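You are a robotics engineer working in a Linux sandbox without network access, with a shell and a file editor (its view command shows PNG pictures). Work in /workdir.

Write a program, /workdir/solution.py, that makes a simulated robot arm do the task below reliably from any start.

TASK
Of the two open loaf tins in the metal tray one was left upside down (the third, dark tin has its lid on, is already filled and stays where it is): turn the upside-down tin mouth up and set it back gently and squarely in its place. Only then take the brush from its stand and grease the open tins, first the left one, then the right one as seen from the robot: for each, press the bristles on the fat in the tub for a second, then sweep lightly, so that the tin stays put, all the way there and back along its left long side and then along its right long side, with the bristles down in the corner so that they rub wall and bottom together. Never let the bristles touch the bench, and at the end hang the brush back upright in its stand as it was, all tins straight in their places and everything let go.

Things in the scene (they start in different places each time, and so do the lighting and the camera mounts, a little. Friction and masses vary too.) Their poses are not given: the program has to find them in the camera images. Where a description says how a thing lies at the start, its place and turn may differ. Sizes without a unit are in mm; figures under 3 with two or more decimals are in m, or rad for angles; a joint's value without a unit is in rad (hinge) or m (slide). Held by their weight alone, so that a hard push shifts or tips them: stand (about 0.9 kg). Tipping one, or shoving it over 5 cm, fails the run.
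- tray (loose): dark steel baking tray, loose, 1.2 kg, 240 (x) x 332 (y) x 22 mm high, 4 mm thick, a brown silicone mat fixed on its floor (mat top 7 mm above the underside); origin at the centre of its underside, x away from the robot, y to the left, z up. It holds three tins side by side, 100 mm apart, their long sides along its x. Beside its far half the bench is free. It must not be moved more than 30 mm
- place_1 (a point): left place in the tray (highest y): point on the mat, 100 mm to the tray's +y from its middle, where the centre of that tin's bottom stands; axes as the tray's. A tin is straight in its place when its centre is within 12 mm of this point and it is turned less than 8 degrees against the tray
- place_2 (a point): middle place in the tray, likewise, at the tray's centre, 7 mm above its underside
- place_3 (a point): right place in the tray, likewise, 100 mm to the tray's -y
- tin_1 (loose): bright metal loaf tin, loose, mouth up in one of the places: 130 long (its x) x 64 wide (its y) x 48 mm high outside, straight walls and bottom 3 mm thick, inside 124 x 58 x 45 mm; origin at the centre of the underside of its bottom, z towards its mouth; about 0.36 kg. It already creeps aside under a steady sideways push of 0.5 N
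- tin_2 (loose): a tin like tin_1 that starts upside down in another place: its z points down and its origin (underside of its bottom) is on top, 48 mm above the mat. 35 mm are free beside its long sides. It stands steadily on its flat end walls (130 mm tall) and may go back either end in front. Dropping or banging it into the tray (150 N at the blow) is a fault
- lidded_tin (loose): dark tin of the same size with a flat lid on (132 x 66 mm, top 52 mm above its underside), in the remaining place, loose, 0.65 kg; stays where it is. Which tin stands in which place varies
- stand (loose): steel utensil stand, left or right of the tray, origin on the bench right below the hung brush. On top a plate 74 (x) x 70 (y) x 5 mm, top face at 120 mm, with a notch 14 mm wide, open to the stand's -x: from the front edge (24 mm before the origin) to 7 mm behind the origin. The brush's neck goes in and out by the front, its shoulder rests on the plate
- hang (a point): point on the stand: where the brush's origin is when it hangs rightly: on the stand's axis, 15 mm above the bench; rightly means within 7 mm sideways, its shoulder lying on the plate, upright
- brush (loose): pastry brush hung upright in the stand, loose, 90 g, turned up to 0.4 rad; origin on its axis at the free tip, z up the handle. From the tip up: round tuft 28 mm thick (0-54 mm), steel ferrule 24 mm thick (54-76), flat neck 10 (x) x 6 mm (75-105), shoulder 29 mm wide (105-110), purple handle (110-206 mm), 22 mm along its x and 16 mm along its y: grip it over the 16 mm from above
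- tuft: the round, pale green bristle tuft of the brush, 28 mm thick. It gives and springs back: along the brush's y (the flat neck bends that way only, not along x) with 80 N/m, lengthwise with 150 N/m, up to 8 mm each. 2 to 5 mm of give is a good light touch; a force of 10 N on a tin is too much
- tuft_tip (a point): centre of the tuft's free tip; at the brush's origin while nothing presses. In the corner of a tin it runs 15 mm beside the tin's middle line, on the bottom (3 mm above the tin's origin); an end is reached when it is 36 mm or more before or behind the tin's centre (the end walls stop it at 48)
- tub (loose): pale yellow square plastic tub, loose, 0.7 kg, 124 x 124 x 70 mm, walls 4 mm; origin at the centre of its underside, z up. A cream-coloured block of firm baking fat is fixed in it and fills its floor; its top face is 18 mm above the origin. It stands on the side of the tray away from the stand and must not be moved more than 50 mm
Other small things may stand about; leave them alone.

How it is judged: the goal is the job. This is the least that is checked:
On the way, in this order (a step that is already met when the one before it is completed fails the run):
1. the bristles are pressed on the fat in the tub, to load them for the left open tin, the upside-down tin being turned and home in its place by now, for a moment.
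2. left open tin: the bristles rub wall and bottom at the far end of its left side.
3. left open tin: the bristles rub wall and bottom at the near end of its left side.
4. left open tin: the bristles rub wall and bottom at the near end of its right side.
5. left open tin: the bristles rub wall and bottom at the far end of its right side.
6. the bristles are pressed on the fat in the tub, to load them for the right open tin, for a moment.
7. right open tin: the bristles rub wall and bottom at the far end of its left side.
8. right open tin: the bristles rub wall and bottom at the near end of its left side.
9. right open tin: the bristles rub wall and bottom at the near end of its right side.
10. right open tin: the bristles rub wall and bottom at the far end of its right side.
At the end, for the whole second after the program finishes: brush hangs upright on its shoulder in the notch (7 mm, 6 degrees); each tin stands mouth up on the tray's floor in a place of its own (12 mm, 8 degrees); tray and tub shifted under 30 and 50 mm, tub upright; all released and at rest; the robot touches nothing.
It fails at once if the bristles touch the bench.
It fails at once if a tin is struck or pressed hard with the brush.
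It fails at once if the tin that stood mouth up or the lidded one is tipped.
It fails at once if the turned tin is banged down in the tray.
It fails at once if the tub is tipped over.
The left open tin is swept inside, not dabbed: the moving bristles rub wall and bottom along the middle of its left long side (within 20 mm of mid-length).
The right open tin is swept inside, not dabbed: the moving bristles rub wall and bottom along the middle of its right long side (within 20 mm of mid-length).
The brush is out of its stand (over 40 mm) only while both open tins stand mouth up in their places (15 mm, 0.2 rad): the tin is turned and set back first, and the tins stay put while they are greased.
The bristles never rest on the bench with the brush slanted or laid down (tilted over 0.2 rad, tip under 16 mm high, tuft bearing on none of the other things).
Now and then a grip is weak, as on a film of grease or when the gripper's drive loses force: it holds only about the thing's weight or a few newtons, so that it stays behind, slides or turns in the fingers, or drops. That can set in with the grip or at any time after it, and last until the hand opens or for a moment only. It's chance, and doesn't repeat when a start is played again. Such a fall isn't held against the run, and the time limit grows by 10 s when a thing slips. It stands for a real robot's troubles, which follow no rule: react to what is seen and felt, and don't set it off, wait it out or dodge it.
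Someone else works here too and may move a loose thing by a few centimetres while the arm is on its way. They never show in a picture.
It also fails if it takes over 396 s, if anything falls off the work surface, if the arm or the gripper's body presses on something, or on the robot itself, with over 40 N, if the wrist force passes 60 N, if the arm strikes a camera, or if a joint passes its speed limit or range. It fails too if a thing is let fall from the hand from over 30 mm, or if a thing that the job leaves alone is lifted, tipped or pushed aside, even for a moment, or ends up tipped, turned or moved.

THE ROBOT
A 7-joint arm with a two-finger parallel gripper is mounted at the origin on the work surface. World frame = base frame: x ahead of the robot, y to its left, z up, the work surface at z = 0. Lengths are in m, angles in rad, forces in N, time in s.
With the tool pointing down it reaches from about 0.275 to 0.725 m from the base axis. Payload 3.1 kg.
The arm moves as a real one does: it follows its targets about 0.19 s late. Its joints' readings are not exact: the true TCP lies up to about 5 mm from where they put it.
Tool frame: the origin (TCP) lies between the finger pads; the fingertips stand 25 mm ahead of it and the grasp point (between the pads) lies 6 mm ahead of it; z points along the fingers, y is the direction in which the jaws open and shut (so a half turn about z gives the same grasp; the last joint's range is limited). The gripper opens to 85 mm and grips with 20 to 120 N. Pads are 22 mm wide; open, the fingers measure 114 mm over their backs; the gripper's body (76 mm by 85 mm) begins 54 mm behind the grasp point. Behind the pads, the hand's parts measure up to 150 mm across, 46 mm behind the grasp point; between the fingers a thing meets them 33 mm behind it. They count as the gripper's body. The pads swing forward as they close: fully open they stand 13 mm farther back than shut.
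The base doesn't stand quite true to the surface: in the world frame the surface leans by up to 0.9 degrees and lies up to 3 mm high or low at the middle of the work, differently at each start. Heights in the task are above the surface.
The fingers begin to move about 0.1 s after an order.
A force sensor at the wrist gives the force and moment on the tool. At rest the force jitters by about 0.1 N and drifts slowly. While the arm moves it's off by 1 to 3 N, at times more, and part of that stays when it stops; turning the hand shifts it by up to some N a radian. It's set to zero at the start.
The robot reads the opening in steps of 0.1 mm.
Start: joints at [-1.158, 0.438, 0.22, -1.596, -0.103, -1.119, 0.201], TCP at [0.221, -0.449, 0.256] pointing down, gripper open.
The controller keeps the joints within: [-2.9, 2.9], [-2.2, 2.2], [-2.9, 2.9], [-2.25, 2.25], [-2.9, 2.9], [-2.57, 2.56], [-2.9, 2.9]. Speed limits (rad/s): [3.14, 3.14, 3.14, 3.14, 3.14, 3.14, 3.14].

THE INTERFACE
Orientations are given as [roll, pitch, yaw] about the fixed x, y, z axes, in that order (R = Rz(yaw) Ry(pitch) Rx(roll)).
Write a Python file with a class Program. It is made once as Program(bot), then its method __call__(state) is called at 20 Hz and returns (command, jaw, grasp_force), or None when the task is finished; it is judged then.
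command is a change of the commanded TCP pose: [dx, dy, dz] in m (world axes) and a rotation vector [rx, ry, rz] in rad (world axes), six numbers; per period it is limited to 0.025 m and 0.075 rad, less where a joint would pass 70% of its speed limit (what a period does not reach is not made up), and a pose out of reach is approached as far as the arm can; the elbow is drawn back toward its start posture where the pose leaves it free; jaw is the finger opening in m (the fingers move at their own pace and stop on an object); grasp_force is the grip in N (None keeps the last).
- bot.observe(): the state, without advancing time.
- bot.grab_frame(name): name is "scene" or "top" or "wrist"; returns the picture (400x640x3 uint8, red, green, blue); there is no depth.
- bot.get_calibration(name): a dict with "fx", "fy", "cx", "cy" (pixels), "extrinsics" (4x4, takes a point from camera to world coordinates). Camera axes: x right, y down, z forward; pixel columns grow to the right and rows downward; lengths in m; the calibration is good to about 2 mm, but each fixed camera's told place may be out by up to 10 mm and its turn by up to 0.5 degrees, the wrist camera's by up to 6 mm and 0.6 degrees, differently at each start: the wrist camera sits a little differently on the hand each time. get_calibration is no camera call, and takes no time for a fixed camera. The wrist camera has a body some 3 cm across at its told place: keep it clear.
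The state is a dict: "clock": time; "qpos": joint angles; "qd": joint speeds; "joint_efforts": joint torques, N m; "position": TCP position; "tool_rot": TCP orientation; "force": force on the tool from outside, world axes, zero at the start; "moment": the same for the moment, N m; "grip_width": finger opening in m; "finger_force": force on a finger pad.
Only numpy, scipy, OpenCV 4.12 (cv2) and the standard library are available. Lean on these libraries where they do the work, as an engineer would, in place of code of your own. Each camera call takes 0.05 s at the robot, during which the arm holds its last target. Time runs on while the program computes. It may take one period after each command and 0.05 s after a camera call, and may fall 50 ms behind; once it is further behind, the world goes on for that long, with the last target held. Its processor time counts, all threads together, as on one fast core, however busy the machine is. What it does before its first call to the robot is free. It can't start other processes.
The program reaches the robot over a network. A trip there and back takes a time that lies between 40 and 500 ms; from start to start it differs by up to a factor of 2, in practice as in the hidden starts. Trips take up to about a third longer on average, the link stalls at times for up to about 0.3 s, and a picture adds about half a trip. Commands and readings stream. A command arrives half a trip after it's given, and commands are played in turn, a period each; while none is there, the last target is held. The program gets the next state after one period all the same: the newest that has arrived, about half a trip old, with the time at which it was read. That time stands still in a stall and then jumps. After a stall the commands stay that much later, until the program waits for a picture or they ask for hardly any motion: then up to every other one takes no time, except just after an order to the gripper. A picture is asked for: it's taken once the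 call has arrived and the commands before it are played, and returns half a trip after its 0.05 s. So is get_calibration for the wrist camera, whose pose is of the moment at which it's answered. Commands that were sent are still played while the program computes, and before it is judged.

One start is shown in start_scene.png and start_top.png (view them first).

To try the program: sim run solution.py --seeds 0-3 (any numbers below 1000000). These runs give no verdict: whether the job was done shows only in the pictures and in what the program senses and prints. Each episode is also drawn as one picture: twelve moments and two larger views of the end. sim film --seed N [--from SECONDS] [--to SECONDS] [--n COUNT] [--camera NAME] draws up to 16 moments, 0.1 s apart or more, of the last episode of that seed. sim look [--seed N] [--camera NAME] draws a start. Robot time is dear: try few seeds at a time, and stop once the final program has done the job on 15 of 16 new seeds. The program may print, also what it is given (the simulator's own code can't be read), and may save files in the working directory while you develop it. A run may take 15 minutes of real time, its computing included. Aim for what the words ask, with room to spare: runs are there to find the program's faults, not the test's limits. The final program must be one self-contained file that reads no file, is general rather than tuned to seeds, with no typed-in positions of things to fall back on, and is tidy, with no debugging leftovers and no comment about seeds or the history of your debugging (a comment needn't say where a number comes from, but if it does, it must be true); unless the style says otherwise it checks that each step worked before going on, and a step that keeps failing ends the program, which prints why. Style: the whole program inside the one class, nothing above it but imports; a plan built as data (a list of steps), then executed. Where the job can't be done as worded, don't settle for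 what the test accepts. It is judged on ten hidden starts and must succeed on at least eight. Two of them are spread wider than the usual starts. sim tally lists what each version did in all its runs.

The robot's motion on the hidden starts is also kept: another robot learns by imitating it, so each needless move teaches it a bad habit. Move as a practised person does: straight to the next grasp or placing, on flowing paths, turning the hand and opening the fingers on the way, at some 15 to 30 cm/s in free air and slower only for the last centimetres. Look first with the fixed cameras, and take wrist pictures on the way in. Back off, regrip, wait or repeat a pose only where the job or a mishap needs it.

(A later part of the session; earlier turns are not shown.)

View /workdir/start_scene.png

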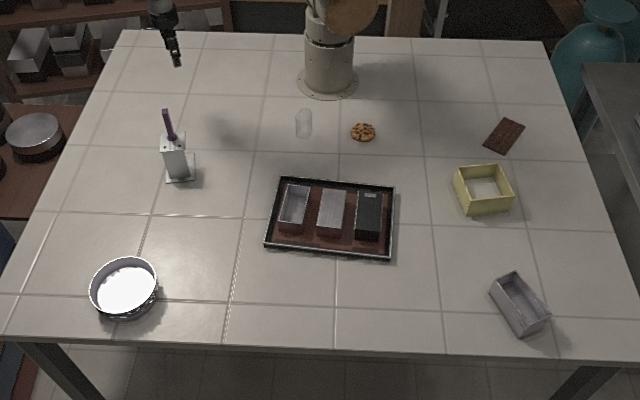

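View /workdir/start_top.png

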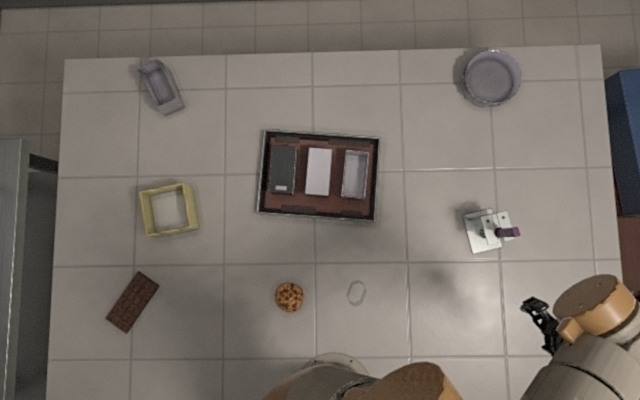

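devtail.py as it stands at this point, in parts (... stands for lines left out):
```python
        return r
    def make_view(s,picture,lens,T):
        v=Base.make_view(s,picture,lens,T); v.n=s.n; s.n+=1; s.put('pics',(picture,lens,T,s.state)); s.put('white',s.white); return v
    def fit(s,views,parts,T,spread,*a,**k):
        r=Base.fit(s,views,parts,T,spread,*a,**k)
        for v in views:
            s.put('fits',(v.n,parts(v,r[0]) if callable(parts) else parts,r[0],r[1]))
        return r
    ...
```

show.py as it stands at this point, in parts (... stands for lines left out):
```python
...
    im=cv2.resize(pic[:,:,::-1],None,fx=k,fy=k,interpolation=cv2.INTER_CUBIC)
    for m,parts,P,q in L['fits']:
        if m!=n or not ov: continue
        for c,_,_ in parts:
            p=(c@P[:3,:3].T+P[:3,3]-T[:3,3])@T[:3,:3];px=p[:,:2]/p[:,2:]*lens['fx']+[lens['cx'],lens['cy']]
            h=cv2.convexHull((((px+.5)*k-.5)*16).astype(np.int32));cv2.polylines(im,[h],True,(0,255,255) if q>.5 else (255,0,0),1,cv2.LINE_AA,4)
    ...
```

```bash
cd /workdir && cat > e4.py <<'E'
from ed import Ed
e=Ed()
e.rep('''    PLAN = [
''','''    class Slip(Setback):
        """The held thing has moved in the fingers, or the grip has gone slack."""

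    PLAN = [
''')
e.rep('''        ("inspect",),
    ]
    TRIES = 4
''','''        ("check_brush",),
        ("check_tins",),
    ]
    REGRIP = [("catch_brush",), ("hang_brush",), ("take_brush",)]
    AFTER_SLIP = {
        "turn_tin": [("catch_tin",)],
        "take_brush": REGRIP[:2],
        "load_brush": REGRIP,
        "grease": REGRIP + [("load_brush",)],
        "hang_brush": REGRIP[:1],
    }
    TRIES = 5
''')
e.rep('''    # Speeds of the TCP.
''','''    FIRM, SLACK, EMPTY = range(3)

    # Speeds of the TCP.
''')
e.rep('''        self.held, self.rested = None, False
''','''        self.held, self.rested, self.exit = None, False, []
        self.confirmed, self.in_doubt = set(), []
''')
e.rep('''        self.exit = []

    def sort''','''
    def sort''')
e.rep("self.handle = self.box((-10.7, 10.7), (-7.7, 7.7), (110, 206))","self.handle = self.box((-10.6, 10.6), (-7.6, 7.6), (110, 205.6))")
e.fn('execute','''
    def execute(self):
        """Work through the plan; after a setback its remedy comes first, and then the step again."""
        todo, failures = list(self.PLAN), Counter()
        while todo:
            name, *arguments = step = todo[0]
            try:
                yield from getattr(self, name)(*arguments) or ()
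                todo.pop(0)
            except self.Setback as setback:
                print(f"{self.state['clock']:.1f} s, {name}: {setback}")
                failures[step] += 1
                if failures[step] == self.TRIES:
                    print(f"Stopped: {name} keeps failing.")
                    return
                slipped = isinstance(setback, self.Slip) and not setback.remedy
                todo[:0] = self.AFTER_SLIP.get(name, []) if slipped else setback.remedy
        print("Done.")
''')
e.fn('survey','''
    def survey(self):
        """Find everything with the top camera, and calibrate the wrist camera on the fingers."""
        self.target = self.coordinates(self.tool())
        self.target[3:5] = 0
        self.posture = self.state["qpos"].copy()
        picture = self.bot.grab_frame("top")
        self.white = np.median(picture[100:300, 100:540].reshape(-1, 3), axis=0).astype(np.float32)
        top = self.bench = self.top_view(picture)
        self.calibrate_wrist()
        tray, score = self.search(top, self.tray_rim, self.pose((0.56, 0, 0)), (0.24, 0.3), 0.6, 0.04, 0.004)
        self.require(score > 0.35, "the tray is not in sight")
        self.tray, _ = self.fit(top, self.tray_rim, tray, self.spread(0.02, 0.001, 0.001, 0.1), (3, 2, 2))
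        self.sort_tins(top)
        self.tub, score = self.search(top, self.tub_rim, self.pose((0.5, 0, 0)), (0.35, 0.62), 0.78, 0.13, 0.005)
        self.require(score > 0.15, "the tub is not in sight")
        self.stand = self.pose((*self.purple_spot(top, 0.19)[:2], 0))
        self.note("survey", self.tray, self.tub, self.stand, self.lidded)
''')
e.fn('turn_tin','''
    def turn_tin(self):
        """Bring the open tins home mouth up; an upside-down one is stood on its end on the way."""
        for k in self.tins:
            for _ in range(4):
                if not self.is_home(self.tins[k], self.place(k)):
                    self.moving = k
                    self.confirmed.discard(k)
                    grip, goal = yield from self.pick_tin(k)
                    yield from self.put_tin(k, grip, goal)
            self.require(self.is_home(self.tins[k], self.place(k)), "the tin does not come home", [("find_tin", k)])
''')
e.fn('move_tin','''
    def pick_tin(self, k):
        """Grip tin k; returns the hand's pose in the tin's frame, and where the tin is to go."""
        grip, goal = self.choose_move(k)
        self.jaw = self.OPEN
        yield from self.travel(self.route(self.last_pose(), self.look_pose(self.tins[k], self.tins[k] @ grip)))
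        expected, tray = self.tins[k], self.tray
        self.see_tin((yield from self.look()), k)
        goal = self.tray @ np.linalg.inv(tray) @ goal
        if np.linalg.norm(expected[:3, 3] - self.tins[k][:3, 3]) > 0.025:
            planned, (grip, goal) = grip, self.choose_move(k)
            self.require(self.angle(planned, grip) < 0.6, "the tin has been moved")
        hand = self.tins[k] @ grip
        yield from self.travel([(self.raised(hand, 0.04), self.FAST), (hand, self.NEAR)])
        yield from self.close("tin", 2 * np.abs(grip[:3, 1]) @ self.TIN, 80, [("find_tin", k)])
        self.tin_in_hand = np.linalg.inv(self.tool()) @ self.tins[k]
        self.tin_in_hand[1, 3] = 0
        self.picked = self.tins[k]
        return grip, goal

    def put_tin(self, k, grip, goal):
        """Carry the tin over its goal, see that it still sits as it was gripped, and set it down."""
        yield from self.travel(self.carry_route(self.last_pose(), goal @ grip))
        view = yield from self.look()
        if self.see_held_tin(view, k) > 0.06:
            raise self.Slip("the tin has turned in the fingers")
        yield from self.set_down(k, self.seen_goal(view, k, goal), 0.004)

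    def catch_tin(self):
        """After a slip: put the tin down the nearest way, or look for it if it has left the hand."""
        k, goal = self.moving, None
        for attempt in range(3):
            view = yield from self.look()
            if self.grip_state() == self.EMPTY:
                break
            turn = self.see_held_tin(view, k)
            lowest = self.apply(self.tins[k], self.tin_body)[:, 2].min() - self.apply(self.picked, self.tin_body)[:, 2].min()
            if turn == np.inf or lowest < (0.005 if self.grip_state() == self.FIRM else 0.03):
                yield from self.put_back(k, turn < np.inf)
                break
            if attempt == 2 or attempt and turn < 0.06:
                return (yield from self.set_down(k, self.seen_goal(view, k, goal), 0.004 + 0.03 * min(turn, 0.3)))
            grip, goal = self.choose_move(k, np.linalg.inv(self.tin_in_hand))
            yield from self.travel(self.carry_route(self.last_pose(), goal @ grip, lifted=True))
        yield from self.release(self.OPEN)
        yield from self.find_tin(k)

    def put_back(self, k, seen):
        """Lower a tin that has hardly left the ground, or whose pose is not known, until it bears."""
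        if seen:
            pads = self.apply(np.linalg.inv(self.tin_in_hand), (0, 0, 0.006))
            drop = self.apply(self.tins[k], pads)[2] - self.apply(self.picked, pads)[2] - 0.004
        else:
            drop = self.target[2] - self.tray[2, 3] - self.CARRY_HEIGHT
        yield from self.travel([(self.raised(self.last_pose(), -max(drop, 0)), 0.04)])
        yield from self.feel_down(0.006 if seen else 0.15, 1.5)

    def find_tin(self, k):
        """Look down on the tray from high up for a tin that is not where it should be."""
        spot = (self.tins[k][:3, 3] + self.place(k)[:3, 3]) / 2
        yaw = np.arctan2(spot[1], spot[0])
        reach = np.clip(np.hypot(*spot[:2]) - 0.03, 0.36, 0.56)
        self.exit = self.exit or [(self.raised(self.last_pose(), np.clip(0.2 - self.target[2], 0, 0.07)), 0.18)]
        self.jaw = self.OPEN
        over = self.hand_pose((reach * np.cos(yaw), reach * np.sin(yaw), 0.26), yaw, 0.15)
        yield from self.travel(self.route(self.last_pose(), over))
        self.see_stray_tin((yield from self.look()), k)
        self.confirmed.add(k)

    def check_tins(self):
        """See from above that both open tins stand mouth up in their places; in doubt, have a closer look."""
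        top = self.top_view(self.bot.grab_frame("top"))
        tray, _ = self.search(top, self.tray_rim, self.tray, (0.06, 0.06), 0.2, 0.04, 0.004)
        tray, _ = self.fit(top, self.tray_rim, self.raised(tray, -tray[2, 3]), self.spread(0.02, 0.001, 0.001, 0.1), (3, 2, 2))
        for k in self.tins.keys() - self.confirmed:
            home = tray @ np.linalg.inv(self.tray) @ self.place(k)
            tin, _ = self.search(top, self.tin_top, home, (0.04, 0.03), 0.3, 0.06, 0.002)
            tin, quality = self.fit(top, self.tin_top, tin, self.spread(0.01, 0.001, 0.001, 0.1), (3, 2, 2))
            self.note("check", k, np.linalg.inv(home) @ tin, 0, quality, self.hollowness(top, tin))
            self.require(quality > 0.5 and self.is_home(tin, home) and self.hollowness(top, tin) > 0.019,
                         "a tin does not seem to stand in its place", [("find_tin", k), ("turn_tin",)])
''') if e.fn('check_tins','') is None else 0
e.fn('take_brush','''
    def take_brush(self):
        """Grip the brush, lift it off its shoulder, and see that it came along."""
        lean = self.brush_lean()
        self.jaw = self.OPEN
        yield from self.travel(self.route(self.last_pose(), self.over_stand(lean)))
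        self.check_tins()
        brush = self.see_hung_brush((yield from self.look()))
        hand = brush @ self.hand_pose((0, 0, self.GRIP_HEIGHT), 0.0, lean) @ self.pose((0, 0, -0.006))
        self.jaw = 0.055
        yield from self.travel([(self.raised(hand, 0.05), self.FAST), (hand, self.NEAR)])
        yield from self.close("brush", 0.016, 60)
        self.brush_turn = self.heading(brush) - self.heading(self.stand)
        self.brush = np.linalg.inv(hand) @ brush
        self.see_gripped_brush(self.wrist_view())
        yield from self.travel([(self.brush_hand(self.on_stand(0, 0.011, self.brush_turn / 2)), 0.04)])
        self.check_held_brush((yield from self.look()), free=False)
        self.exit = [(self.brush_hand(self.on_stand(-0.048, 0.014)), self.NEAR),
                     (self.brush_hand(self.on_stand(-0.06, 0.12)), self.FAST)]
''')
e.fn('load_brush','''
    def load_brush(self):
        """Press the bristles on the fat for a second."""
        yaw = np.arctan2(self.tub[1, 3], self.tub[0, 3]) / 2
        yield from self.travel(self.brush_route(self.pose((*self.tub[:2, 3], 0.1), yaw)))
        view = yield from self.look()
        self.check_held_brush(view)
        self.see_tub(view)
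        free = self.resting_force()
        at = lambda z: self.brush_hand(self.pose(self.apply(self.tub, (0, 0, 0.018 + z)), yaw))
        way = [(at(0.05), self.FAST), (at(0.008), 0.15)]
        for depth in (0.0045, 0.0065, 0.0085):
            yield from self.travel(way + [(at(-depth), 0.03)])
            yield from self.settle()
            way, forces = [], []
            for _ in range(round(1 / self.PERIOD)):
                yield np.zeros(6)
                forces.append(self.state["force"][2] - free)
            self.note("fat", np.mean(forces[5:]) / 0.15, np.linalg.inv(self.tub) @ self.tool() @ self.brush)
            if np.mean(forces[5:]) > 0.2:
                self.exit = [(at(0.082), 0.2)]
                return
        raise self.Setback("the bristles do not meet the fat")
''')
e.fn('resting_force','')
e.fn('grease','''
    def grease(self, which):
        """Sweep there and back along the left long side of a tin, then along its right."""
        k = (min if which == "left" else max)(self.tins)
        yield from self.travel(self.brush_route(self.in_tin(k, -0.025, 0, 0.075)))
        view = yield from self.look()
        self.check_held_brush(view)
        self.see_level_tin(view, k, 0.05)
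        free = self.resting_force()
        at = lambda x, y, z: self.brush_hand(self.in_tin(k, x, y, z))
        way = [(at(-0.034, 0.004, 0.05), self.FAST), (at(-0.038, 0.008, 0.008), self.NEAR)]
        depth = -self.TIP_GIVE
        for side in (1, -1):
            wall = side * (0.015 + self.SIDE_GIVE)
            corner = at(-0.041, wall, depth)
            yield from self.travel(way + [(corner, 0.03)])
            view = yield from self.look()
            self.check_held_brush(view, free=False)
            self.see_level_tin(view, k, 0)
            self.note("corner", (self.resting_force() - free) / 0.15, np.linalg.inv(self.in_tin(k, 0, 0, 0)) @ self.tool() @ self.brush)
            self.require(np.abs((at(-0.041, wall, depth) - corner)[:3, 3]).max() < 0.007, "the tin has shifted")
            if self.resting_force() - free > 4:
                depth += 0.003
            yield from self.travel([(at(x, wall, depth), self.SWEEP) for x in (-0.036, 0.0425)])
            # The arm dips as it reverses, which the small lift at the far end takes up.
            yield from self.travel([(at(x, wall, depth + lift), self.SWEEP)
                                    for x, lift in ((0.038, 0.002), (0.025, 0), (-0.0425, 0))])
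            way = [(at(-0.040, -0.008, -0.001), self.SWEEP)]
        self.in_doubt = [("load_brush",), ("grease", which)]
        self.exit = [(at(-0.036, -0.006, 0.006), self.SWEEP), (at(-0.028, 0, 0.06), 0.15),
                     (at(-0.02, 0, 0.09), self.FAST)]

    def catch_brush(self):
        """After a slip: renew a slack grip while the bristles bear on something, and see how the brush sits."""
        yield from self.settle()
        if self.grip_state() == self.SLACK and (self.tool() @ self.brush)[2, 3] < self.tray[2, 3] + 0.022:
            yield from self.release(0.024)
            yield from self.close("brush", 0.016, 60)
        if self.grip_state() != self.EMPTY:
            self.see_slipped_brush(self.wrist_view())
''')
e.fn('hang_brush','''
    def hang_brush(self):
        """Slide the brush's neck into the notch, lower it on its shoulder and let go."""
        at = lambda *where: self.brush_hand(self.on_stand(*where))
        if self.held and self.grip_state() != self.EMPTY:
            x, y, z = (np.linalg.inv(self.stand) @ self.last_pose() @ self.brush)[:3, 3]
            if np.hypot(x, y) > 0.065 or z > 0.1:
                yield from self.travel(self.brush_route(self.on_stand(-0.055, 0.12)))
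                view = yield from self.look()
                self.check_held_brush(view)
                self.see_stand(view, 0.06)
                x = -0.052
            way = [(at(x, 0.014), 0.2), (at(max(x, -0.03), 0.012), self.NEAR), (at(0, 0.010), 0.06)] * int(x < -0.004)
            yield from self.travel(way + [(at(0, 0.001, self.brush_turn), 0.025)])
            yield from self.wait(0.2)
        yield from self.release(self.OPEN)
        self.exit = [(self.raised(self.last_pose(), 0.055), 0.18)]
''')
e.fn('inspect','''
    def check_brush(self):
        yield from self.travel([(self.raised(self.last_pose(), 0.025 * bool(self.exit)), 0.18)])
        off = np.linalg.inv(self.stand) @ self.see_hung_brush((yield from self.look()))
        self.require(np.hypot(*off[:2, 3]) < 0.0055, "the brush hangs off its place", self.REGRIP[:0:-1])
''')
e.rep("off = np.linalg.inv(self.stand) @ self.see_hung_brush((yield from self.look()))","brush = self.see_hung_brush((yield from self.look()))\n        off = np.linalg.inv(self.stand) @ brush")
e.rep("self.REGRIP[:0:-1]",'[("take_brush",), ("hang_brush",)]')
e.fn('is_home','''
    @staticmethod
    def is_home(tin, place):
        off = np.linalg.inv(place) @ tin
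        return off[2, 2] > 0.99 and np.hypot(*off[:2, 3]) < 0.0095 and abs(off[1, 0]) < 0.11
''')
e.after('on_stand','''
    def over_stand(self, lean):
        return self.hand_pose(self.apply(self.stand, (-0.005, 0, 0.28)), 0.0, lean)
''')
e.rep("    GRIP_HEIGHT = 0.181\n","    GRIP_HEIGHT = 0.181\n    OPEN = 0.085\n")
e.rep("self.jaw, self.force = 0.085, 60.0","self.jaw, self.force = self.OPEN, 60.0")
e.fn('options','''
    def options(self, k, boxes, held):
        """Ways to bring tin k home, the easiest first: lists of one or two (grip, goal) moves.

        With a grip held that has slipped, the first move is the one that tips the tin least.
        """
        tin, every = self.tins[k], self.tin_grips()
        first = every if held is None else held[None]
        take = self.strain(tin @ first, boxes) if held is None else np.zeros(1)
        first, take = first[np.isfinite(take)], take[np.isfinite(take)]
        take = take + 0.5 * self.effort(self.last_pose(), tin @ first)

        def cost(goals):
            tipping = 0 if held is None else np.where(goals[:, None, 2, :3] @ tin[2, :3] > 0.5, 0, 20)
            ends = goals[:, None] @ first
            return take + tipping + self.strain(ends, boxes) + self.effort(tin @ first, ends)

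        homes = np.array([self.place(k) @ self.pose(yaw=yaw) for yaw in (0, np.pi)])
        laid = homes if held is None or tin[2, 2] > 0 else homes @ self.pose(roll=np.pi)
        direct = [[(first[g], laid[h])] for h, g in self.cheapest(cost(laid))]
        upright = held is not None and abs(tin[2, 0]) > 0.7
        yield from () if upright else direct
        lay = self.strain(homes[:, None] @ every, boxes)
        h, second = np.nonzero(np.isfinite(lay))
        stands = self.standing_poses(k, boxes)
        put, retake = stands[:, None] @ first, stands[:, None] @ every[second]
        back = lay[h, second] + self.strain(retake, boxes) + self.effort(retake, homes[h] @ every[second])
        there = cost(stands)
        total = there[:, :, None] + back[:, None] + self.effort(put[:, :, None], retake[:, None])
        for s, g, j in self.cheapest(total):
            yield [(first[g], stands[s]), (every[second[j]], homes[h[j]])]
        yield from direct if upright else ()
        for s, g in self.cheapest(there) if held is not None else ():
            yield [(first[g], stands[s])]
''')
e.fn('choose_move','''
    def choose_move(self, k, held=None):
        """The grip on tin k and the pose to bring it to: home if possible, else on its end for a regrasp."""
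        boxes, best = self.obstacles(k), (0.0, None)
        for moves in self.options(k, boxes, held):
            if best[1] and len(moves) != len(best[1]):
                break
            margin = self.rehearse(k, moves, boxes, held is not None)
            self.note("option", len(moves), margin)
            if margin > best[0]:
                best = (margin, moves)
            if margin > 0.006:
                break
        self.require(best[1], "there is no clear way to bring the tin home")
        return best[1][0]
''')
e.fn('brush_route','''
    def brush_route(self, brush):
        """Waypoints that bring the held brush to a pose, rising first if it is down in something."""
        height = (self.last_pose() @ self.brush)[2, 3] - self.tray[2, 3]
        if height < 0.08:
            self.exit = self.exit + [(self.raised(self.last_pose(), 0.1 - height), self.NEAR)]
        start, goal = self.last_pose(), self.brush_hand(brush)
        via = self.bowed(np.linspace(self.coordinates(start), self.coordinates(goal), 6)[1:-1], start, goal)
        return [(self.matrix(point), self.FAST) for point in via] + [(goal, self.FAST)]
''')
e.fn('travel','''
    def travel(self, waypoints):
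        """Leave the last place of work and follow the waypoints; brakes if the grip gives way."""
        if self.rested:
            self.rested = False
            self.align_target()
        path, self.exit = self.trajectory(self.exit + waypoints), []
        for coordinates in path:
            if self.held and self.grip_state() > self.grip_noted:
                self.grip_noted, stride = self.grip_state(), coordinates - self.target
                for share in (0.6, 0.3):
                    yield self.step_to(self.target + share * stride)
                raise self.Slip("the grip gives way")
            yield self.step_to(coordinates)

    def grip_state(self):
        if self.state["grip_width"] < self.grip_width - 0.006:
            return self.EMPTY
        return self.SLACK if self.state["finger_force"] < 0.6 * self.force else self.FIRM

    def resting_force(self):
        """The upward force on the tool, averaged over two readings."""
        earlier, self.state = self.state, self.bot.observe()
        return (earlier["force"][2] + self.state["force"][2]) / 2
''')
e.fn('close','''
    def close(self, thing, width, force, remedy=()):
        """Close the fingers on a thing of a known width; opens them again if it is not there."""
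        yield from self.wait(0.2)
        self.jaw, self.force = 0.0, force
        widths = [self.state["grip_width"]]
        for _ in range(round((self.delay + 1.2) / self.PERIOD)):
            yield np.zeros(6)
            widths.append(self.state["grip_width"])
            if self.state["finger_force"] > 0.7 * force and np.ptp(widths[-2:]) < 0.0003 and widths[-1] < width + 0.002:
                break
        self.note("closed", widths[-1], self.state["finger_force"])
        self.held, self.grip_width, self.grip_noted = thing, width, self.FIRM
        if abs(widths[-1] - width) > 0.004 or self.grip_state() != self.FIRM:
            yield from self.release(self.OPEN)
            gripped = abs(widths[-1] - width) < 0.004
            self.exit = [] if gripped else [(self.raised(self.last_pose(), 0.06), 0.18)]
            raise self.Setback(f"the fingers do not get hold of the {thing}", () if gripped else remedy)
''')
e.fn('release','''
    def release(self, opening):
        self.jaw, self.held = opening, None
        yield from self.wait(0.5)
''')
e.fn('set_down','''
    def set_down(self, k, goal, margin):
        """Lower the held tin to margin above its goal, feel for the ground, and let go."""
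        hand = goal @ np.linalg.inv(self.tin_in_hand)
        yield from self.travel([(self.raised(hand, margin + 0.02), 0.2), (self.raised(hand, margin), 0.05)])
        landed = yield from self.feel_down(margin + 0.01, 1.0)
        self.note("touch", (self.state["position"][2] - hand[2, 3]) * 1000)
        if not landed:
            raise self.Slip("the tin finds no ground")
        yield from self.release(self.OPEN)
        self.tins[k] = self.tool() @ self.tin_in_hand
        self.note("set", self.tins[k], goal)
        self.exit = [(self.raised(self.last_pose(), 0.06), 0.18)]

    def feel_down(self, depth, haste):
        """Creep down until the held thing bears; slowly, as the touch is felt late and the arm is stiff."""
        airborne = self.state["force"][2]
        yield from self.settle()
        step = haste * self.TOUCH / self.delay * self.PERIOD
        for _ in range(round(depth / step)):
            if self.state["force"][2] > airborne + 2.5:
                yield self.step_to(self.target + (0, 0, max(self.state["position"][2] - self.target[2], 0), 0, 0, 0))
                return True
            yield self.step_to(self.target - (0, 0, step, 0, 0, 0))
        return False
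''')
# ---- seeing
e.rep('''        fits = [self.fit([view], pads, self.pose((x, y, 0)), self.spread(0.005, 0.005, 0.002, 0.002),
                         (14, 9, 5, 3, 2), backs) for x, y in itertools.product((-0.003, 0.002), (-0.0025, 0.0025))]
        shift, quality = max(fits, key=lambda fit: fit[1])
''','''        guesses = [self.pose((x, y, 0)) for x in (-0.003, 0.002) for y in (-0.0025, 0.0025)]
        shift, quality = self.best_fit(self.masked(view, backs), pads, guesses, self.spread(0.005, 0.005, 0.002, 0.002),
                                       (14, 9, 5, 3, 2))
''')
e.fn('sort_tins','''
    def sort_tins(self, top):
        """Tell the lidded tin by its darkness, and the upside-down one by its plain top."""
        shades = [np.median(self.flatten(top, self.raised(self.place(k), self.TIN[2]), (0.05, 0.022), 0.002).mean(2))
                  for k in range(3)]
        self.lidded = int(np.argmin(shades))
        spread = self.spread(0.01, 0.001, 0.001, 0.05)
        pattern = {k: self.hollowness(top, self.fit(top, self.tin_top, self.place(k), spread, (3, 2, 2))[0])
                   for k in range(3) if k != self.lidded}
        self.tins = {k: self.place(k) @ self.pose(roll=np.pi * (k == min(pattern, key=pattern.get))) for k in pattern}
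        self.note("sort", shades, pattern)
''')
e.fn('hollowness','''
    def hollowness(self, view, tin):
        """How much a tin's +z face varies in shade: little for a bottom, much for a mouth."""
        face = self.flatten(view, tin @ self.pose((0, 0, self.TIN[2])), (0.06, 0.027), 0.0015).mean(2)
        return np.abs(face - cv2.GaussianBlur(face, (0, 0), 5)).mean() / face.mean()
''')
e.fn('see_tin','''
    def see_tin(self, view, k):
        """Refine the pose of a tin that is about to be gripped."""
        tin = self.tins[k]
        if abs(tin[2, 2]) > 0.999:
            self.see_level_tin(view, k, 0.05, [("find_tin", k)])
            if np.linalg.norm(tin[:3, 3] - self.place(k)[:3, 3]) < 0.015:
                self.see_tray(view, self.tins[k][2, 3] - self.TIN[2] - self.MAT)
            return
        tilt = 0.005 if np.abs(tin[2, :3]).max() > 0.999 else 0.03
        guesses = self.scan(view, self.tin_edges, [tin], (0.008, 0.01, 0.01), 0.001)
        tin, quality = self.best_fit(view, self.tin_edges, guesses, self.spread(0.003, 0.003, tilt, 0.02))
        self.note("standing", np.linalg.inv(self.tins[k]) @ tin, quality)
        self.require(quality > 0.65, "the tin is not where it was", [("find_tin", k)])
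        self.tins[k] = tin
''')
e.fn('see_tray','''
    def see_tray(self, view, height):
        """Update the tray's pose if enough of its rim is in view."""
        tray = self.raised(self.tray, height - self.tray[2, 3])
        found, _ = self.search(view, self.tray_rim, tray, (0.06, 0.06), 0.24, 0.04, 0.004)
        fits = []
        for guess in (tray, found):
            tins = [self.apply(guess @ self.pose((0, y, self.MAT + self.TIN[2])), self.lidded_body) for y in self.PLACES]
            fits.append(self.fit(self.masked(view, tins), self.tray_rim, guess, self.spread(0.01, 0.0001, 0.001, 0.05), (9, 6, 3, 2)))
        tray, quality = fits[int(fits[1][1] > fits[0][1] + 0.1)]
        self.note("tray", np.linalg.inv(self.tray) @ tray, fits[0][1], fits[1][1])
        if quality > 0.55:
            self.tray = tray

    def seen_goal(self, view, k, goal):
        """A goal in the tin's own place, corrected by where the tray is seen from here."""
        before = self.tray
        if np.linalg.norm(goal[:3, 3] - self.place(k)[:3, 3]) < 0.01:
            self.see_tray(self.masked(view, [self.apply(self.tins[k], self.tin_body)] + self.fingers(), 5), before[2, 3])
        return self.tray @ np.linalg.inv(before) @ goal
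''')
e.fn('see_open_tin','''
    def see_level_tin(self, view, k, span, remedy=()):
        """Update the pose of a tin that lies flat within span of where it is thought to be."""
        upside_down = self.tins[k][2, 2] < 0
        guesses = [self.pose(self.tins[k][:3, 3], self.heading(self.tins[k]))]
        if span:
            guesses.append(self.search(view, self.tin_top, guesses[0], (span, span), 0.3, 0.05, 0.002)[0])
        spread = self.spread(0.01, 0.008, 0.002, 0.05)
        guesses = [self.fit(view, self.tin_top, guess, spread, (6, 4, 3))[0] for guess in guesses]
        parts = self.tin_top + ([] if upside_down else self.tin_mouth)
        tin, quality = self.best_fit(view, parts, guesses, spread, (2, 2))
        self.note("tin", k, tin, quality)
        self.require(quality > 0.5, "the tin is not to be seen", remedy)
        self.tins[k] = tin @ self.pose(roll=np.pi * upside_down)
''')
e.fn('see_held_tin','''
    def see_held_tin(self, view, k):
        """Update how the tin sits in the hand; returns the angle by which it has turned, infinite if unknown."""
        if self.grip_state() == self.EMPTY:
            return np.inf
        pads, best = self.pose((0, 0, 0.006)), (None, 0.62)
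        for most, sideways, give in ((0, [0], 0.008), (0.35, [-0.014, 0, 0.014], 0.04), (1.5, [-0.014, 0, 0.014], 0.06)):
            poses = [view.tool @ pads @ self.pose(pitch=pitch) @ np.linalg.inv(pads) @ self.tin_in_hand @ self.pose(slide)
                     for pitch in self.fan(most, 0.1)
                     for slide in itertools.product((-0.016, 0, 0.016), (0,), sideways)]
            guesses = self.scan(view, self.tin_edges, poses, (0.008, 0.001, 0.008), 0.001 + 0.0005 * most, 6 + round(8 * most))
            spread = np.array([0.003, 0.001, 0.003, 0.004, give, 0.004])
            fit = self.best_fit(view, self.tin_edges, guesses, spread, (5, 4, 3, 2), view.tool[:3, :3])
            self.note("held", np.linalg.inv(view.tool @ self.tin_in_hand) @ fit[0], fit[1])
            if fit[1] > best[1] + 0.05:
                best = fit
            if best[1] > 0.76:
                break
        if best[0] is None:
            return np.inf
        turn = self.angle(view.tool @ self.tin_in_hand, best[0])
        self.tins[k], self.tin_in_hand = best[0], np.linalg.inv(view.tool) @ best[0]
        return turn

    def see_stray_tin(self, view, k):
        """Find a tin however it has come to rest, and which way its mouth faces."""
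        self.see_tray(view, self.tray[2, 3])
        others = [self.apply(tin, self.tin_body) for j, tin in self.tins.items() if j != k]
        view = self.masked(view, others + [self.apply(self.place(self.lidded), self.lidded_body)], 4)
        faces = lambda view, tin: self.tin_faces(view, tin)
        found = []
        for rest, lift in itertools.product((self.pose(), self.pose(roll=np.pi / 2), self.pose(pitch=np.pi / 2)), (0.004, 0.03)):
            half = np.abs(rest[:3, :3]) @ self.TIN
            plane = self.pose((*self.tins[k][:2, 3], self.tray[2, 3] + lift + 2 * half[2]))
            found += [(score, top @ self.pose((0, 0, -half[2])), rest, half)
                      for score, top in self.rectangles(view, plane, half[:2])]
        guesses = []
        for _, level, rest, half in sorted(found, key=lambda item: -item[0])[:12]:
            top = self.pose((0, 0, half[2]))
            tilts = [(0, 0), (0.17, 0), (-0.17, 0), (0.35, 0), (-0.35, 0), (0, 0.3), (0, -0.3)]
            poses = [level @ top @ self.pose((0, 0, 0), 0, *tilt) @ np.linalg.inv(top) @ rest for tilt in tilts]
            guesses += self.scan(view, faces, poses, (0.006, 0.006, 0.006), 0.002, 2)
        tin, quality = self.best_fit(view, faces, guesses, self.spread(0.01, 0.015, 0.15, 0.1), (5, 4, 3, 2, 2))
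        self.note("stray", tin, quality)
        self.require(quality > 0.6, "the tin is nowhere to be seen")
        up = np.abs(tin[2, :3]).argmax()
        if abs(tin[2, up]) > np.cos(0.07):
            level = Rotation.align_vectors([(0, 0, 1)], [tin[:3, up] * np.sign(tin[2, up])])[0].as_matrix()
            tin[:3, :3] = level @ tin[:3, :3]
            tin, _ = self.fit(view, faces, tin, self.spread(0.005, 0.005, 0.001, 0.03), (3, 2, 2))
        sight = view.T[:3, 3] - tin[:3, 3]
        facing, away = (tin, tin @ self.pose(roll=np.pi))[::1 if tin[:3, 2] @ sight > 0 else -1]
        if facing[:3, 2] @ sight > self.TIN[2] + 0.25 * np.linalg.norm(sight):
            self.note("hollow", self.hollowness(view, facing))
            self.tins[k] = facing if self.hollowness(view, facing) > 0.035 else away
        else:
            self.tins[k] = facing if facing[:3, 2] @ self.tins[k][:3, 2] > 0 else away
''')
e.rep("        faces = lambda view, tin: self.tin_faces(view, tin)\n","        faces = self.tin_faces\n")
e.fn('tin_edges','''
    def tin_faces(self, view, tin):
        """The outer faces of a tin that the camera sees."""
        eye = self.apply(np.linalg.inv(tin), view.T[:3, 3])
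        return [(self.tin_body[self.tin_body[:, i] * eye[i] > 0], self.GREY, 0)
                for i in range(3) if abs(eye[i]) > self.TIN[i] + 0.005]

    def tin_edges(self, view, tin):
        mouth_in_view = self.apply(np.linalg.inv(tin), view.T[:3, 3])[2] > self.TIN[2] + 0.005
        return self.tin_faces(view, tin) + self.tin_mouth * int(mouth_in_view)
''')
e.fn('see_tub','''
    def see_tub(self, view):
        tub, _ = self.search(view, self.tub_rim, self.tub, (0.07, 0.07), 0.77, 0.07, 0.003)
        tub, quality = self.fit(view, self.tub_rim[:1], tub, self.spread(0.02, 0.008, 0.005, 0.1), (8, 5, 3, 2))
        self.note("tub", tub, quality)
        self.require(quality > 0.4, "the tub is not to be seen")
        self.tub = tub
''')
e.rep('''        if purple < 0.07:
            return None
''','''        self.require(purple > 0.07, "the brush is not in sight")
''')
e.fn('see_hung_brush','''
    def see_hung_brush(self, view):
        """The pose of the brush in its stand; updates the stand too."""
        top = [(self.handle[self.handle[:, 2] > 0.2], self.PURPLE, 1)]
        brush, _ = self.search(view, top, self.pose(self.stand[:3, 3] + (0, 0, 0.015)), (0.07, 0.07), 1.4, 0.2, 0.0015)
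        stand, _ = self.search(view, self.screws, self.pose(brush[:3, 3] - (0, 0, 0.015)), (0.015, 0.015), 0.9, 0.06, 0.001)
        self.fit_stand(view, stand)
        collar = [(self.collar, self.DARK_PURPLE, 1, self.handle)]
        poses = [self.on_stand(0, 0, turn) for turn in self.fan(0.4, 0.4)]
        guesses = self.scan(view, collar, poses, (0.01, 0.005, 0), 0.001)
        brush, centred = self.best_fit(view, collar, guesses, self.spread(0.003, 0.0001, 0.0001, 0.0001))
        turns = [self.pose(brush[:3, 3], self.heading(self.stand) + turn) for turn in self.fan(0.6, 0.2)]
        brush, turned = self.best_fit(view, [(self.handle, self.DARK_PURPLE, 1, self.collar)], turns,
                                      self.spread(0.0002, 0.0002, 0.004, 0.15), (5, 4, 2))
        brush = self.pose(brush[:3, 3], self.heading(brush))
        self.note("collar", np.linalg.inv(self.stand) @ brush, 0, centred, turned)
        self.require(centred > 0.4 and turned > 0.4, "the brush does not hang in its stand")
        return brush
''')
e.fn('fit_stand','''
    def fit_stand(self, view, stand):
        spread = self.spread(0.01, 0.006, 0.002, 0.1)
        stand, quality = self.fit(view, self.screws, stand, spread, (4, 3, 2))
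        self.require(quality > 0.6, "the stand is not to be seen")
        view = self.masked(view, [self.apply(stand, self.drum(15, (120, 221)))])
        self.stand, _ = self.fit(view, self.plate + 6 * self.screws, stand, spread, (3, 2, 2))
        self.note("plate", self.stand, quality)
''')
e.fn('see_stand','''
    def see_stand(self, view, span):
        self.fit_stand(view, self.search(view, self.screws, self.stand, (span, span), 7 * span, 0.04, 0.001)[0])
''')
e.fn('fit_brush','''
    def fit_brush(self, view, guess, free, span, swing=0.0):
        """The held brush in the tool frame; it slides between the pads and swings about them.

        Only a free tuft is looked at. How far out the brush sits comes out a few millimetres wrong, but always alike.
        """
        pivot = self.pose((0, 0, self.GRIP_HEIGHT))
        handle, collar, ferrule, tuft = (part - pivot[:3, 3] for part in (self.handle, self.collar, self.ferrule, self.tuft))
        parts = 2 * [(handle, self.DARK_PURPLE, 1, collar)] + [(collar, self.DARK_PURPLE, 1, handle)]
        parts += free * [(tuft, self.GREEN, 1, handle, collar, ferrule)]
        pads = [self.apply(view.tool, self.box((-13, 13), (s * 7, s * 24), (-45, 26))) for s in (1, -1)]
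        view = Bag(**{**vars(view), "hidden": self.cover(view, pads, 1)})
        poses = [view.tool @ guess @ pivot @ self.pose(pitch=pitch) for pitch in self.fan(swing, 0.025)]
        guesses = self.scan(view, parts, poses, span, 0.001) if any(span) else poses
        spread = np.array([0.002, 0.001, 0.002, 0.006, 0.005 + swing / 50, 0.001])
        brush, quality = self.best_fit(view, parts, guesses, spread, (5, 4, 3, 2), poses[0][:3, :3])
        return np.linalg.inv(view.tool) @ brush @ np.linalg.inv(pivot), quality
''')
e.fn('see_held_brush','''
    def along_sight(self, brush, like):
        """A brush pose in the tool frame, moved along the line of sight until it sits as far out as another."""
        sight = brush[:3, 3] - self.mount[:3, 3]
        return self.pose(sight * ((like - brush)[:3, 3] @ like[:3, 2]) / (sight @ like[:3, 2])) @ brush

    def see_gripped_brush(self, view):
        """Learn how the brush sits in the hand while its shoulder still lies on the stand."""
        self.see_stand(view, 0.012)
        height = self.on_stand(0, 0)[2, 3] - (view.tool @ self.brush)[2, 3]
        expected = self.brush @ self.pose((0, 0, height))
        self.brush_seen, quality = self.fit_brush(view, expected, False, (0.008, 0.001, 0.007))
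        self.note("gripped", expected, np.linalg.inv(expected) @ self.brush_seen, quality)
        if quality < 0.4:
            self.brush_seen = expected
            raise self.Slip("the brush does not sit between the fingers")
        self.brush = self.along_sight(self.brush_seen, expected)

    def check_held_brush(self, view, free=True):
        """See that the brush has not moved in the fingers; if it has, what it did last is done again."""
        seen, quality = self.fit_brush(view, self.brush_seen, free, (0, 0, 0))
        slid, better = self.fit_brush(view, self.brush_seen, free, (0.006, 0, 0.012))
        if better > quality + 0.12:
            seen, quality = slid, better
        marks = np.array([(0.014, 0, 0), (0.014, 0, 0.11), (-0.011, 0, 0.206)])[0 if free else 1:]
        rows = [self.project(view, self.apply(view.tool @ brush, marks))[:, 1] for brush in (seen, self.brush_seen)]
        self.note("brush in hand", np.linalg.inv(self.brush_seen) @ seen, quality, better, (rows[0] - rows[1]).round(1))
        redo, self.in_doubt = self.in_doubt, []
        if quality < 0.45 or np.abs(rows[0] - rows[1]).max() > 4:
            raise self.Slip("the brush has moved in the fingers", redo and self.REGRIP + redo)
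        if free:
            self.brush = self.along_sight(seen, self.brush)

    def see_slipped_brush(self, view):
        at_stand = np.linalg.norm((view.tool @ self.brush - self.on_stand(0, 0))[:3, 3]) < 0.04
        seen, quality = self.fit_brush(view, self.brush_seen, not at_stand, (0.008, 0.001, 0.03), 0 if at_stand else 0.5)
        self.note("slipped", np.linalg.inv(self.brush_seen) @ seen, quality)
        self.require(quality > 0.45, "the brush is not to be seen in the hand")
        self.brush, self.brush_seen = seen @ np.linalg.inv(self.brush_seen) @ self.brush, seen
''')
e.fn('fixed_view','''
    def top_view(self, picture):
        lens = self.bot.get_calibration("top")
        return self.make_view(picture, lens, lens["extrinsics"])
''')
e.fn('wrist_view','''
    def wrist_view(self):
        """A wrist picture with the arm at rest; what the hand and a held brush hide is masked out."""
        picture = self.bot.grab_frame("wrist")
        self.state, self.rested = self.bot.observe(), True
        view = self.make_view(picture, self.lens, self.tool() @ self.mount)
        view.tool = self.tool()
        solids = self.fingers(pads=self.held != "tin")
        if self.held == "brush":
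            solids += [self.apply(view.tool @ self.brush, part) for part in (self.handle, self.collar, self.tuft)]
        return self.masked(view, solids, 4)

    def fingers(self, pads=True):
        """Solids that enclose the palm, the knuckles and, if asked, the pads."""
        gap = 500 * self.state["grip_width"]
        tip = 24 - 13 * (gap / 42.5) ** 2
        solids = [self.box((-30, 34), (-30, 30), (-80, -72))]
        for s in (1, -1):
            solids.append(np.r_[self.box((-20, 20), (s * 4, s * 60), (-80,)),
                                self.box((-20, 20), (s * (gap - 1), s * (gap + 45)), (tip - 52,))])
            solids += pads * [self.box((-11, 11), (s * gap, s * (gap + 15)), (tip - 44, tip)),
                              self.box((-14, 14), (s * (gap + 6), s * (gap + 30)), (tip - 50, tip - 36))]
        return [self.apply(self.tool(), solid) for solid in solids]
''')
e.rep("def search(self, view, parts, T, span, turns, cell, solids=()):","def search(self, view, parts, T, span, most_turn, turn_step, cell):")
e.rep("free = 1 - (view.hidden | self.cover(view, solids)).astype(np.float32)","free = 1 - view.hidden.astype(np.float32)")
e.rep("        for turn in turns:\n","        for turn in self.fan(most_turn, turn_step):\n")
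e.after('search','''
    def rectangles(self, view, plane, half, cell=0.002):
        """The likeliest rectangles of a size on a level plane, whatever their colour: (score, pose)."""
        a, b = np.round(half / cell).astype(int)
        found, hidden = [], view.hidden.astype(np.float32)
        for turn in np.arange(0, np.pi, np.pi / 40):
            frame = plane @ self.pose(yaw=turn)
            slopes = np.gradient(self.flatten(view, frame, (0.28, 0.28), cell), axis=(0, 1))
            blind = self.flatten(view, frame, (0.28, 0.28), cell, hidden) > 0
            along_x, along_y = (np.sqrt((slope ** 2).mean(2)) for slope in slopes)
            ends, sides = (np.where(blind, 0.15, np.tanh(np.maximum(p - 0.7 * q, 0) / 0.05))
                           for p, q in ((along_x, along_y), (along_y, along_x)))
            ends = cv2.blur(cv2.dilate(ends, np.ones((3, 1))), (2 * b, 1))
            sides = cv2.blur(cv2.dilate(sides, np.ones((1, 3))), (1, 2 * a))
            score = np.roll(ends, a, 0) * np.roll(ends, -a, 0) * np.roll(sides, b, 1) * np.roll(sides, -b, 1)
            score = cv2.GaussianBlur(score, (0, 0), 1) * (cv2.blur(blind * 1.0, (2 * b, 2 * a)) < 0.5)
            at = np.array(np.unravel_index(score.argmax(), score.shape))
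            found.append((score.max(), frame @ self.pose((*((at - np.array(score.shape) // 2) * cell), 0))))
        return [now for now, *beside in zip(found, found[1:] + found[:1], found[-1:] + found[:-1])
                if now[0] >= max(score for score, _ in beside)]
''')
e.after('spread','''
    @staticmethod
    def fan(most, step):
        """Values a step apart from -most to most, zero first."""
        return step * np.array(sorted(range(-round(most / step), round(most / step) + 1), key=abs))

    @staticmethod
    def angle(a, b):
        return Rotation.from_matrix(a[:3, :3].T @ b[:3, :3]).magnitude()
''')
e.save()
E
python3 e4.py && python3 -c "import solution" && grep -n "\[view\]\|\[top\]\|fixed_view\|see_open_tin\|self.turned" solution.py; sed -i 's/def fit(s,views,parts,T,spread,\*a,\*\*k):/def fit(s,v,parts,T,spread,*a,**k):/; s/r=Base.fit(s,views,/r=Base.fit(s,v,/; s/        for v in views:/        if 1:/' devtail.py; sed -i 's/for c,_,_ in parts/for c,*_ in parts/' show.py
cat > t27.py <<'E'
from rp import *
import time
for id in ['a0c4','9728','ebfb','e9f0','ddb3','6a91']:
    L,P=setup(id);print(id)
    P.stand=noted(L,'survey')[0][3];P.tray=noted(L,'tray')[0][1]
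    try:b=P.see_hung_brush(wview(L,P,7))
    except P.Setback as s:print(s)
    if not noted(L,'gripped'):continue
    P.brush=noted(L,'gripped')[0][1];P.brush_seen=P.fit_brush(wview(L,P,8),P.brush,False,(.008,.001,.007))[0];print(fmt(np.linalg.inv(P.brush)@P.brush_seen))
    for n in range(8,18):
        v=wview(L,P,n,P.brush);t=time.time()
        try:P.check_held_brush(v,n not in (8,11,12,15,16))
        except P.Setback as s:print(s)
    print(time.time()-t)
    for n in (9,11,17):
        b,s=P.brush,P.brush_seen;P.see_slipped_brush(wview(L,P,n,P.brush));P.brush,P.brush_seen=b,s
    P.stand=noted(L,'plate',17)[0][1];P.see_hung_brush(wview(L,P,18))
E
python3 t27.py
```

```text
a0c4
   plate [449.3 -450.2 -5.5|-0.0 -0.0 -10.3] 1.000
   collar [-0.6 0.3 15.0|-0.0 0.0 -16.7] 0 1.000 0.967
[-1.8 -0.2 -1.3|-0.0 0.1 0.0]
   brush in hand [-0.6 0.2 -0.5|0.0 0.0 0.0] 0.861 0.861 [ 0.6 -0. ]
   brush in hand [0.7 -0.6 0.4|-0.2 -0.1 0.0] 0.818 0.800 [-0.7 -0.4  0.5]
   brush in hand [1.0 -0.6 0.4|-0.1 -0.1 0.0] 0.727 0.750 [-1.1 -1.  -0.4]
   brush in hand [0.3 -0.3 0.1|-0.0 -0.0 0.0] 0.861 0.861 [-0.4 -0.3]
   brush in hand [0.6 -0.3 0.3|-0.0 -0.0 0.0] 0.806 0.811 [-0.7 -0.4]
   brush in hand [1.0 -0.8 0.8|-0.2 -0.2 0.0] 0.800 0.836 [-1.  -0.8  0.4]
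   brush in hand [0.9 -0.5 0.8|-0.1 -0.1 0.0] 0.709 0.714 [-0.9 -0.9  0.1]
   brush in hand [1.1 -0.2 0.8|-0.0 -0.1 0.0] 0.944 0.944 [-1.   0.1]
   brush in hand [0.2 -0.1 0.2|0.0 -0.0 0.0] 0.806 0.833 [-0.2  0.1]
   brush in hand [1.2 -0.6 0.6|-0.2 -0.2 0.0] 0.891 0.911 [-1.2 -1.   0.1]
0.0960237979888916
   slipped [1.2 -0.7 -1.5|-0.3 -0.8 0.0] 0.875
   slipped [0.6 -0.3 2.1|0.1 0.4 0.0] 0.679
   slipped [1.5 -0.6 -0.6|-0.2 -0.6 0.0] 0.945
   plate [449.5 -449.5 -3.8|0.0 -0.0 -10.7] 1.000
   collar [1.2 -2.7 15.0|-0.0 0.0 -17.5] 0 1.000 0.970
9728
   plate [383.5 -375.8 -6.1|0.0 -0.0 -11.7] 1.000
   collar [-0.4 -0.3 15.0|-0.0 0.0 0.3] 0 0.933 0.931
[-1.6 0.4 -4.4|0.1 0.2 0.0]
   brush in hand [-0.4 0.1 -0.3|0.0 0.0 0.0] 0.939 0.941 [ 0.3 -0. ]
   brush in hand [0.7 -0.2 0.2|-0.1 -0.1 0.0] 0.909 0.926 [-0.8 -0.6 -0.1]
   brush in hand [0.9 -0.3 0.5|-0.1 -0.1 0.0] 0.782 0.800 [-0.9 -0.8 -0. ]
   brush in hand [0.5 0.1 0.4|0.0 -0.1 0.0] 0.941 0.941 [-0.5  0.1]
   brush in hand [0.2 0.2 0.1|0.0 -0.0 0.0] 0.882 0.882 [-0.2  0.1]
   brush in hand [0.8 -0.1 0.3|-0.1 -0.1 0.0] 0.873 0.909 [-0.9 -0.7 -0.2]
   brush in hand [0.9 -0.3 0.4|-0.1 -0.2 0.0] 0.818 0.818 [-0.9 -0.8 -0.1]
   brush in hand [0.1 0.2 0.1|0.0 -0.0 0.0] 0.912 0.944 [-0.1  0.1]
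   brush in hand [-0.0 0.4 -0.1|0.1 -0.0 0.0] 0.806 0.829 [0.1 0.1]
   brush in hand [0.2 -0.1 -0.1|-0.1 -0.1 0.0] 0.873 0.873 [-0.2 -0.1 -0. ]
0.0748300552368164
   slipped [0.8 -0.2 0.8|-0.1 -0.0 0.0] 0.909
   slipped [0.4 -0.1 -0.2|-0.1 -0.2 0.0] 0.709
   slipped [0.7 -0.0 -1.7|-0.1 -0.6 0.0] 0.906
   plate [384.3 -375.2 -5.2|0.0 -0.0 -11.8] 1.000
   collar [0.6 -1.4 14.9|-0.0 0.0 0.3] 0 1.000 0.781
ebfb
   plate [381.9 -315.7 -1.0|-0.0 0.0 5.2] 1.000
   collar [-0.0 0.3 15.0|0.0 0.0 -12.2] 0 1.000 1.000
[3.0 0.6 -3.2|-0.0 -0.2 0.0]
   brush in hand [0.1 -0.0 0.1|0.0 -0.0 0.0] 1.000 1.000 [-0.1  0. ]
   brush in hand [0.6 0.1 0.2|0.0 -0.1 -0.0] 0.956 0.978 [-0.7 -0.5  0. ]
   brush in hand [0.4 0.1 0.4|0.1 -0.0 -0.0] 0.844 0.864 [-0.4 -0.5 -0.1]
   brush in hand [0.4 -0.1 0.3|-0.0 -0.1 -0.0] 0.969 0.969 [-0.4 -0.1]
   brush in hand [0.4 -0.2 0.3|-0.0 -0.1 -0.0] 0.969 0.969 [-0.4  0. ]
   brush in hand [0.6 0.2 0.2|0.1 -0.2 -0.0] 0.955 0.977 [-0.7 -0.5  0. ]
   brush in hand [0.4 -0.1 0.4|-0.0 -0.0 -0.0] 0.844 0.864 [-0.4 -0.5 -0.2]
   brush in hand [0.3 -0.1 0.3|-0.0 -0.0 -0.0] 0.969 1.000 [-0.3 -0.1]
   brush in hand [0.4 -0.2 0.3|-0.0 -0.1 -0.0] 0.969 1.000 [-0.4 -0.1]
   brush in hand [0.3 0.1 0.4|0.0 -0.0 -0.0] 0.889 0.915 [-0.3 -0.4 -0. ]
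0.07137489318847656
   slipped [0.6 0.1 0.8|0.0 -0.0 0.0] 0.956
   slipped [-65.7 -0.0 8.1|-0.0 18.6 -0.0] 1.000
   slipped [0.1 0.0 1.5|0.0 0.2 0.0] 0.913
   plate [389.6 -314.5 -0.3|-0.0 -0.0 6.2] 0.950
   collar [-0.5 -1.8 15.0|0.0 0.0 -13.8] 0 1.000 1.000
e9f0
   plate [539.6 318.9 -4.2|-0.0 0.0 9.3] 1.000
   collar [-0.2 0.1 15.0|0.0 -0.0 -12.0] 0 0.938 0.815
[-2.3 0.2 -5.4|0.0 -0.1 0.0]
   brush in hand [0.1 0.1 0.1|0.0 -0.0 0.0] 0.966 0.967 [-0.1  0. ]
   brush in hand [-0.2 -0.8 -0.1|-0.2 0.0 -0.0] 0.911 0.911 [ 0.2  0.1 -0. ]
   brush in hand [-0.0 -0.9 -0.0|-0.2 0.0 0.0] 0.844 0.844 [ 0.  0. -0.]
   brush in hand [-0.0 -0.1 -0.1|-0.0 -0.0 0.0] 0.931 0.903 [0.1 0. ]
   brush in hand [0.0 -0.2 -0.0|-0.0 -0.0 -0.0] 0.931 0.963 [-0.  0.]
   brush in hand [-0.1 -0.6 0.0|-0.2 0.0 0.0] 0.933 0.933 [ 0.2  0.1 -0. ]
   brush in hand [0.1 -0.7 0.1|-0.1 -0.0 0.0] 0.822 0.844 [-0.1 -0.1 -0. ]
   brush in hand [0.1 -0.2 0.0|-0.0 -0.0 -0.0] 0.933 0.935 [-0.1  0. ]
   brush in hand [0.0 -0.4 -0.0|-0.0 -0.0 0.0] 0.933 0.933 [-0. -0.]
   brush in hand [0.1 -0.8 0.4|-0.2 0.0 0.0] 0.956 1.000 [-0.1 -0.2  0. ]
0.07585525512695312
   slipped [-0.2 -0.8 0.1|-0.2 0.1 -0.0] 0.911
   slipped [3.1 0.1 -10.2|0.0 -2.7 -0.0] 0.844
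   slipped [0.1 -0.7 0.6|-0.1 0.1 0.0] 0.933
   plate [539.9 318.6 -2.3|-0.0 0.0 9.7] 1.000
   collar [1.4 -1.3 15.0|0.0 0.0 -12.1] 0 1.000 1.000
ddb3
   plate [390.6 -482.2 1.5|-0.0 -0.0 -8.0] 1.000
   collar [-0.2 -0.5 15.0|0.0 0.0 -30.6] 0 1.000 0.870
6a91
   plate [392.0 302.3 3.5|-0.0 -0.0 12.2] 0.925
   collar [-0.3 0.3 15.0|0.0 0.0 7.9] 0 1.000 0.885
```

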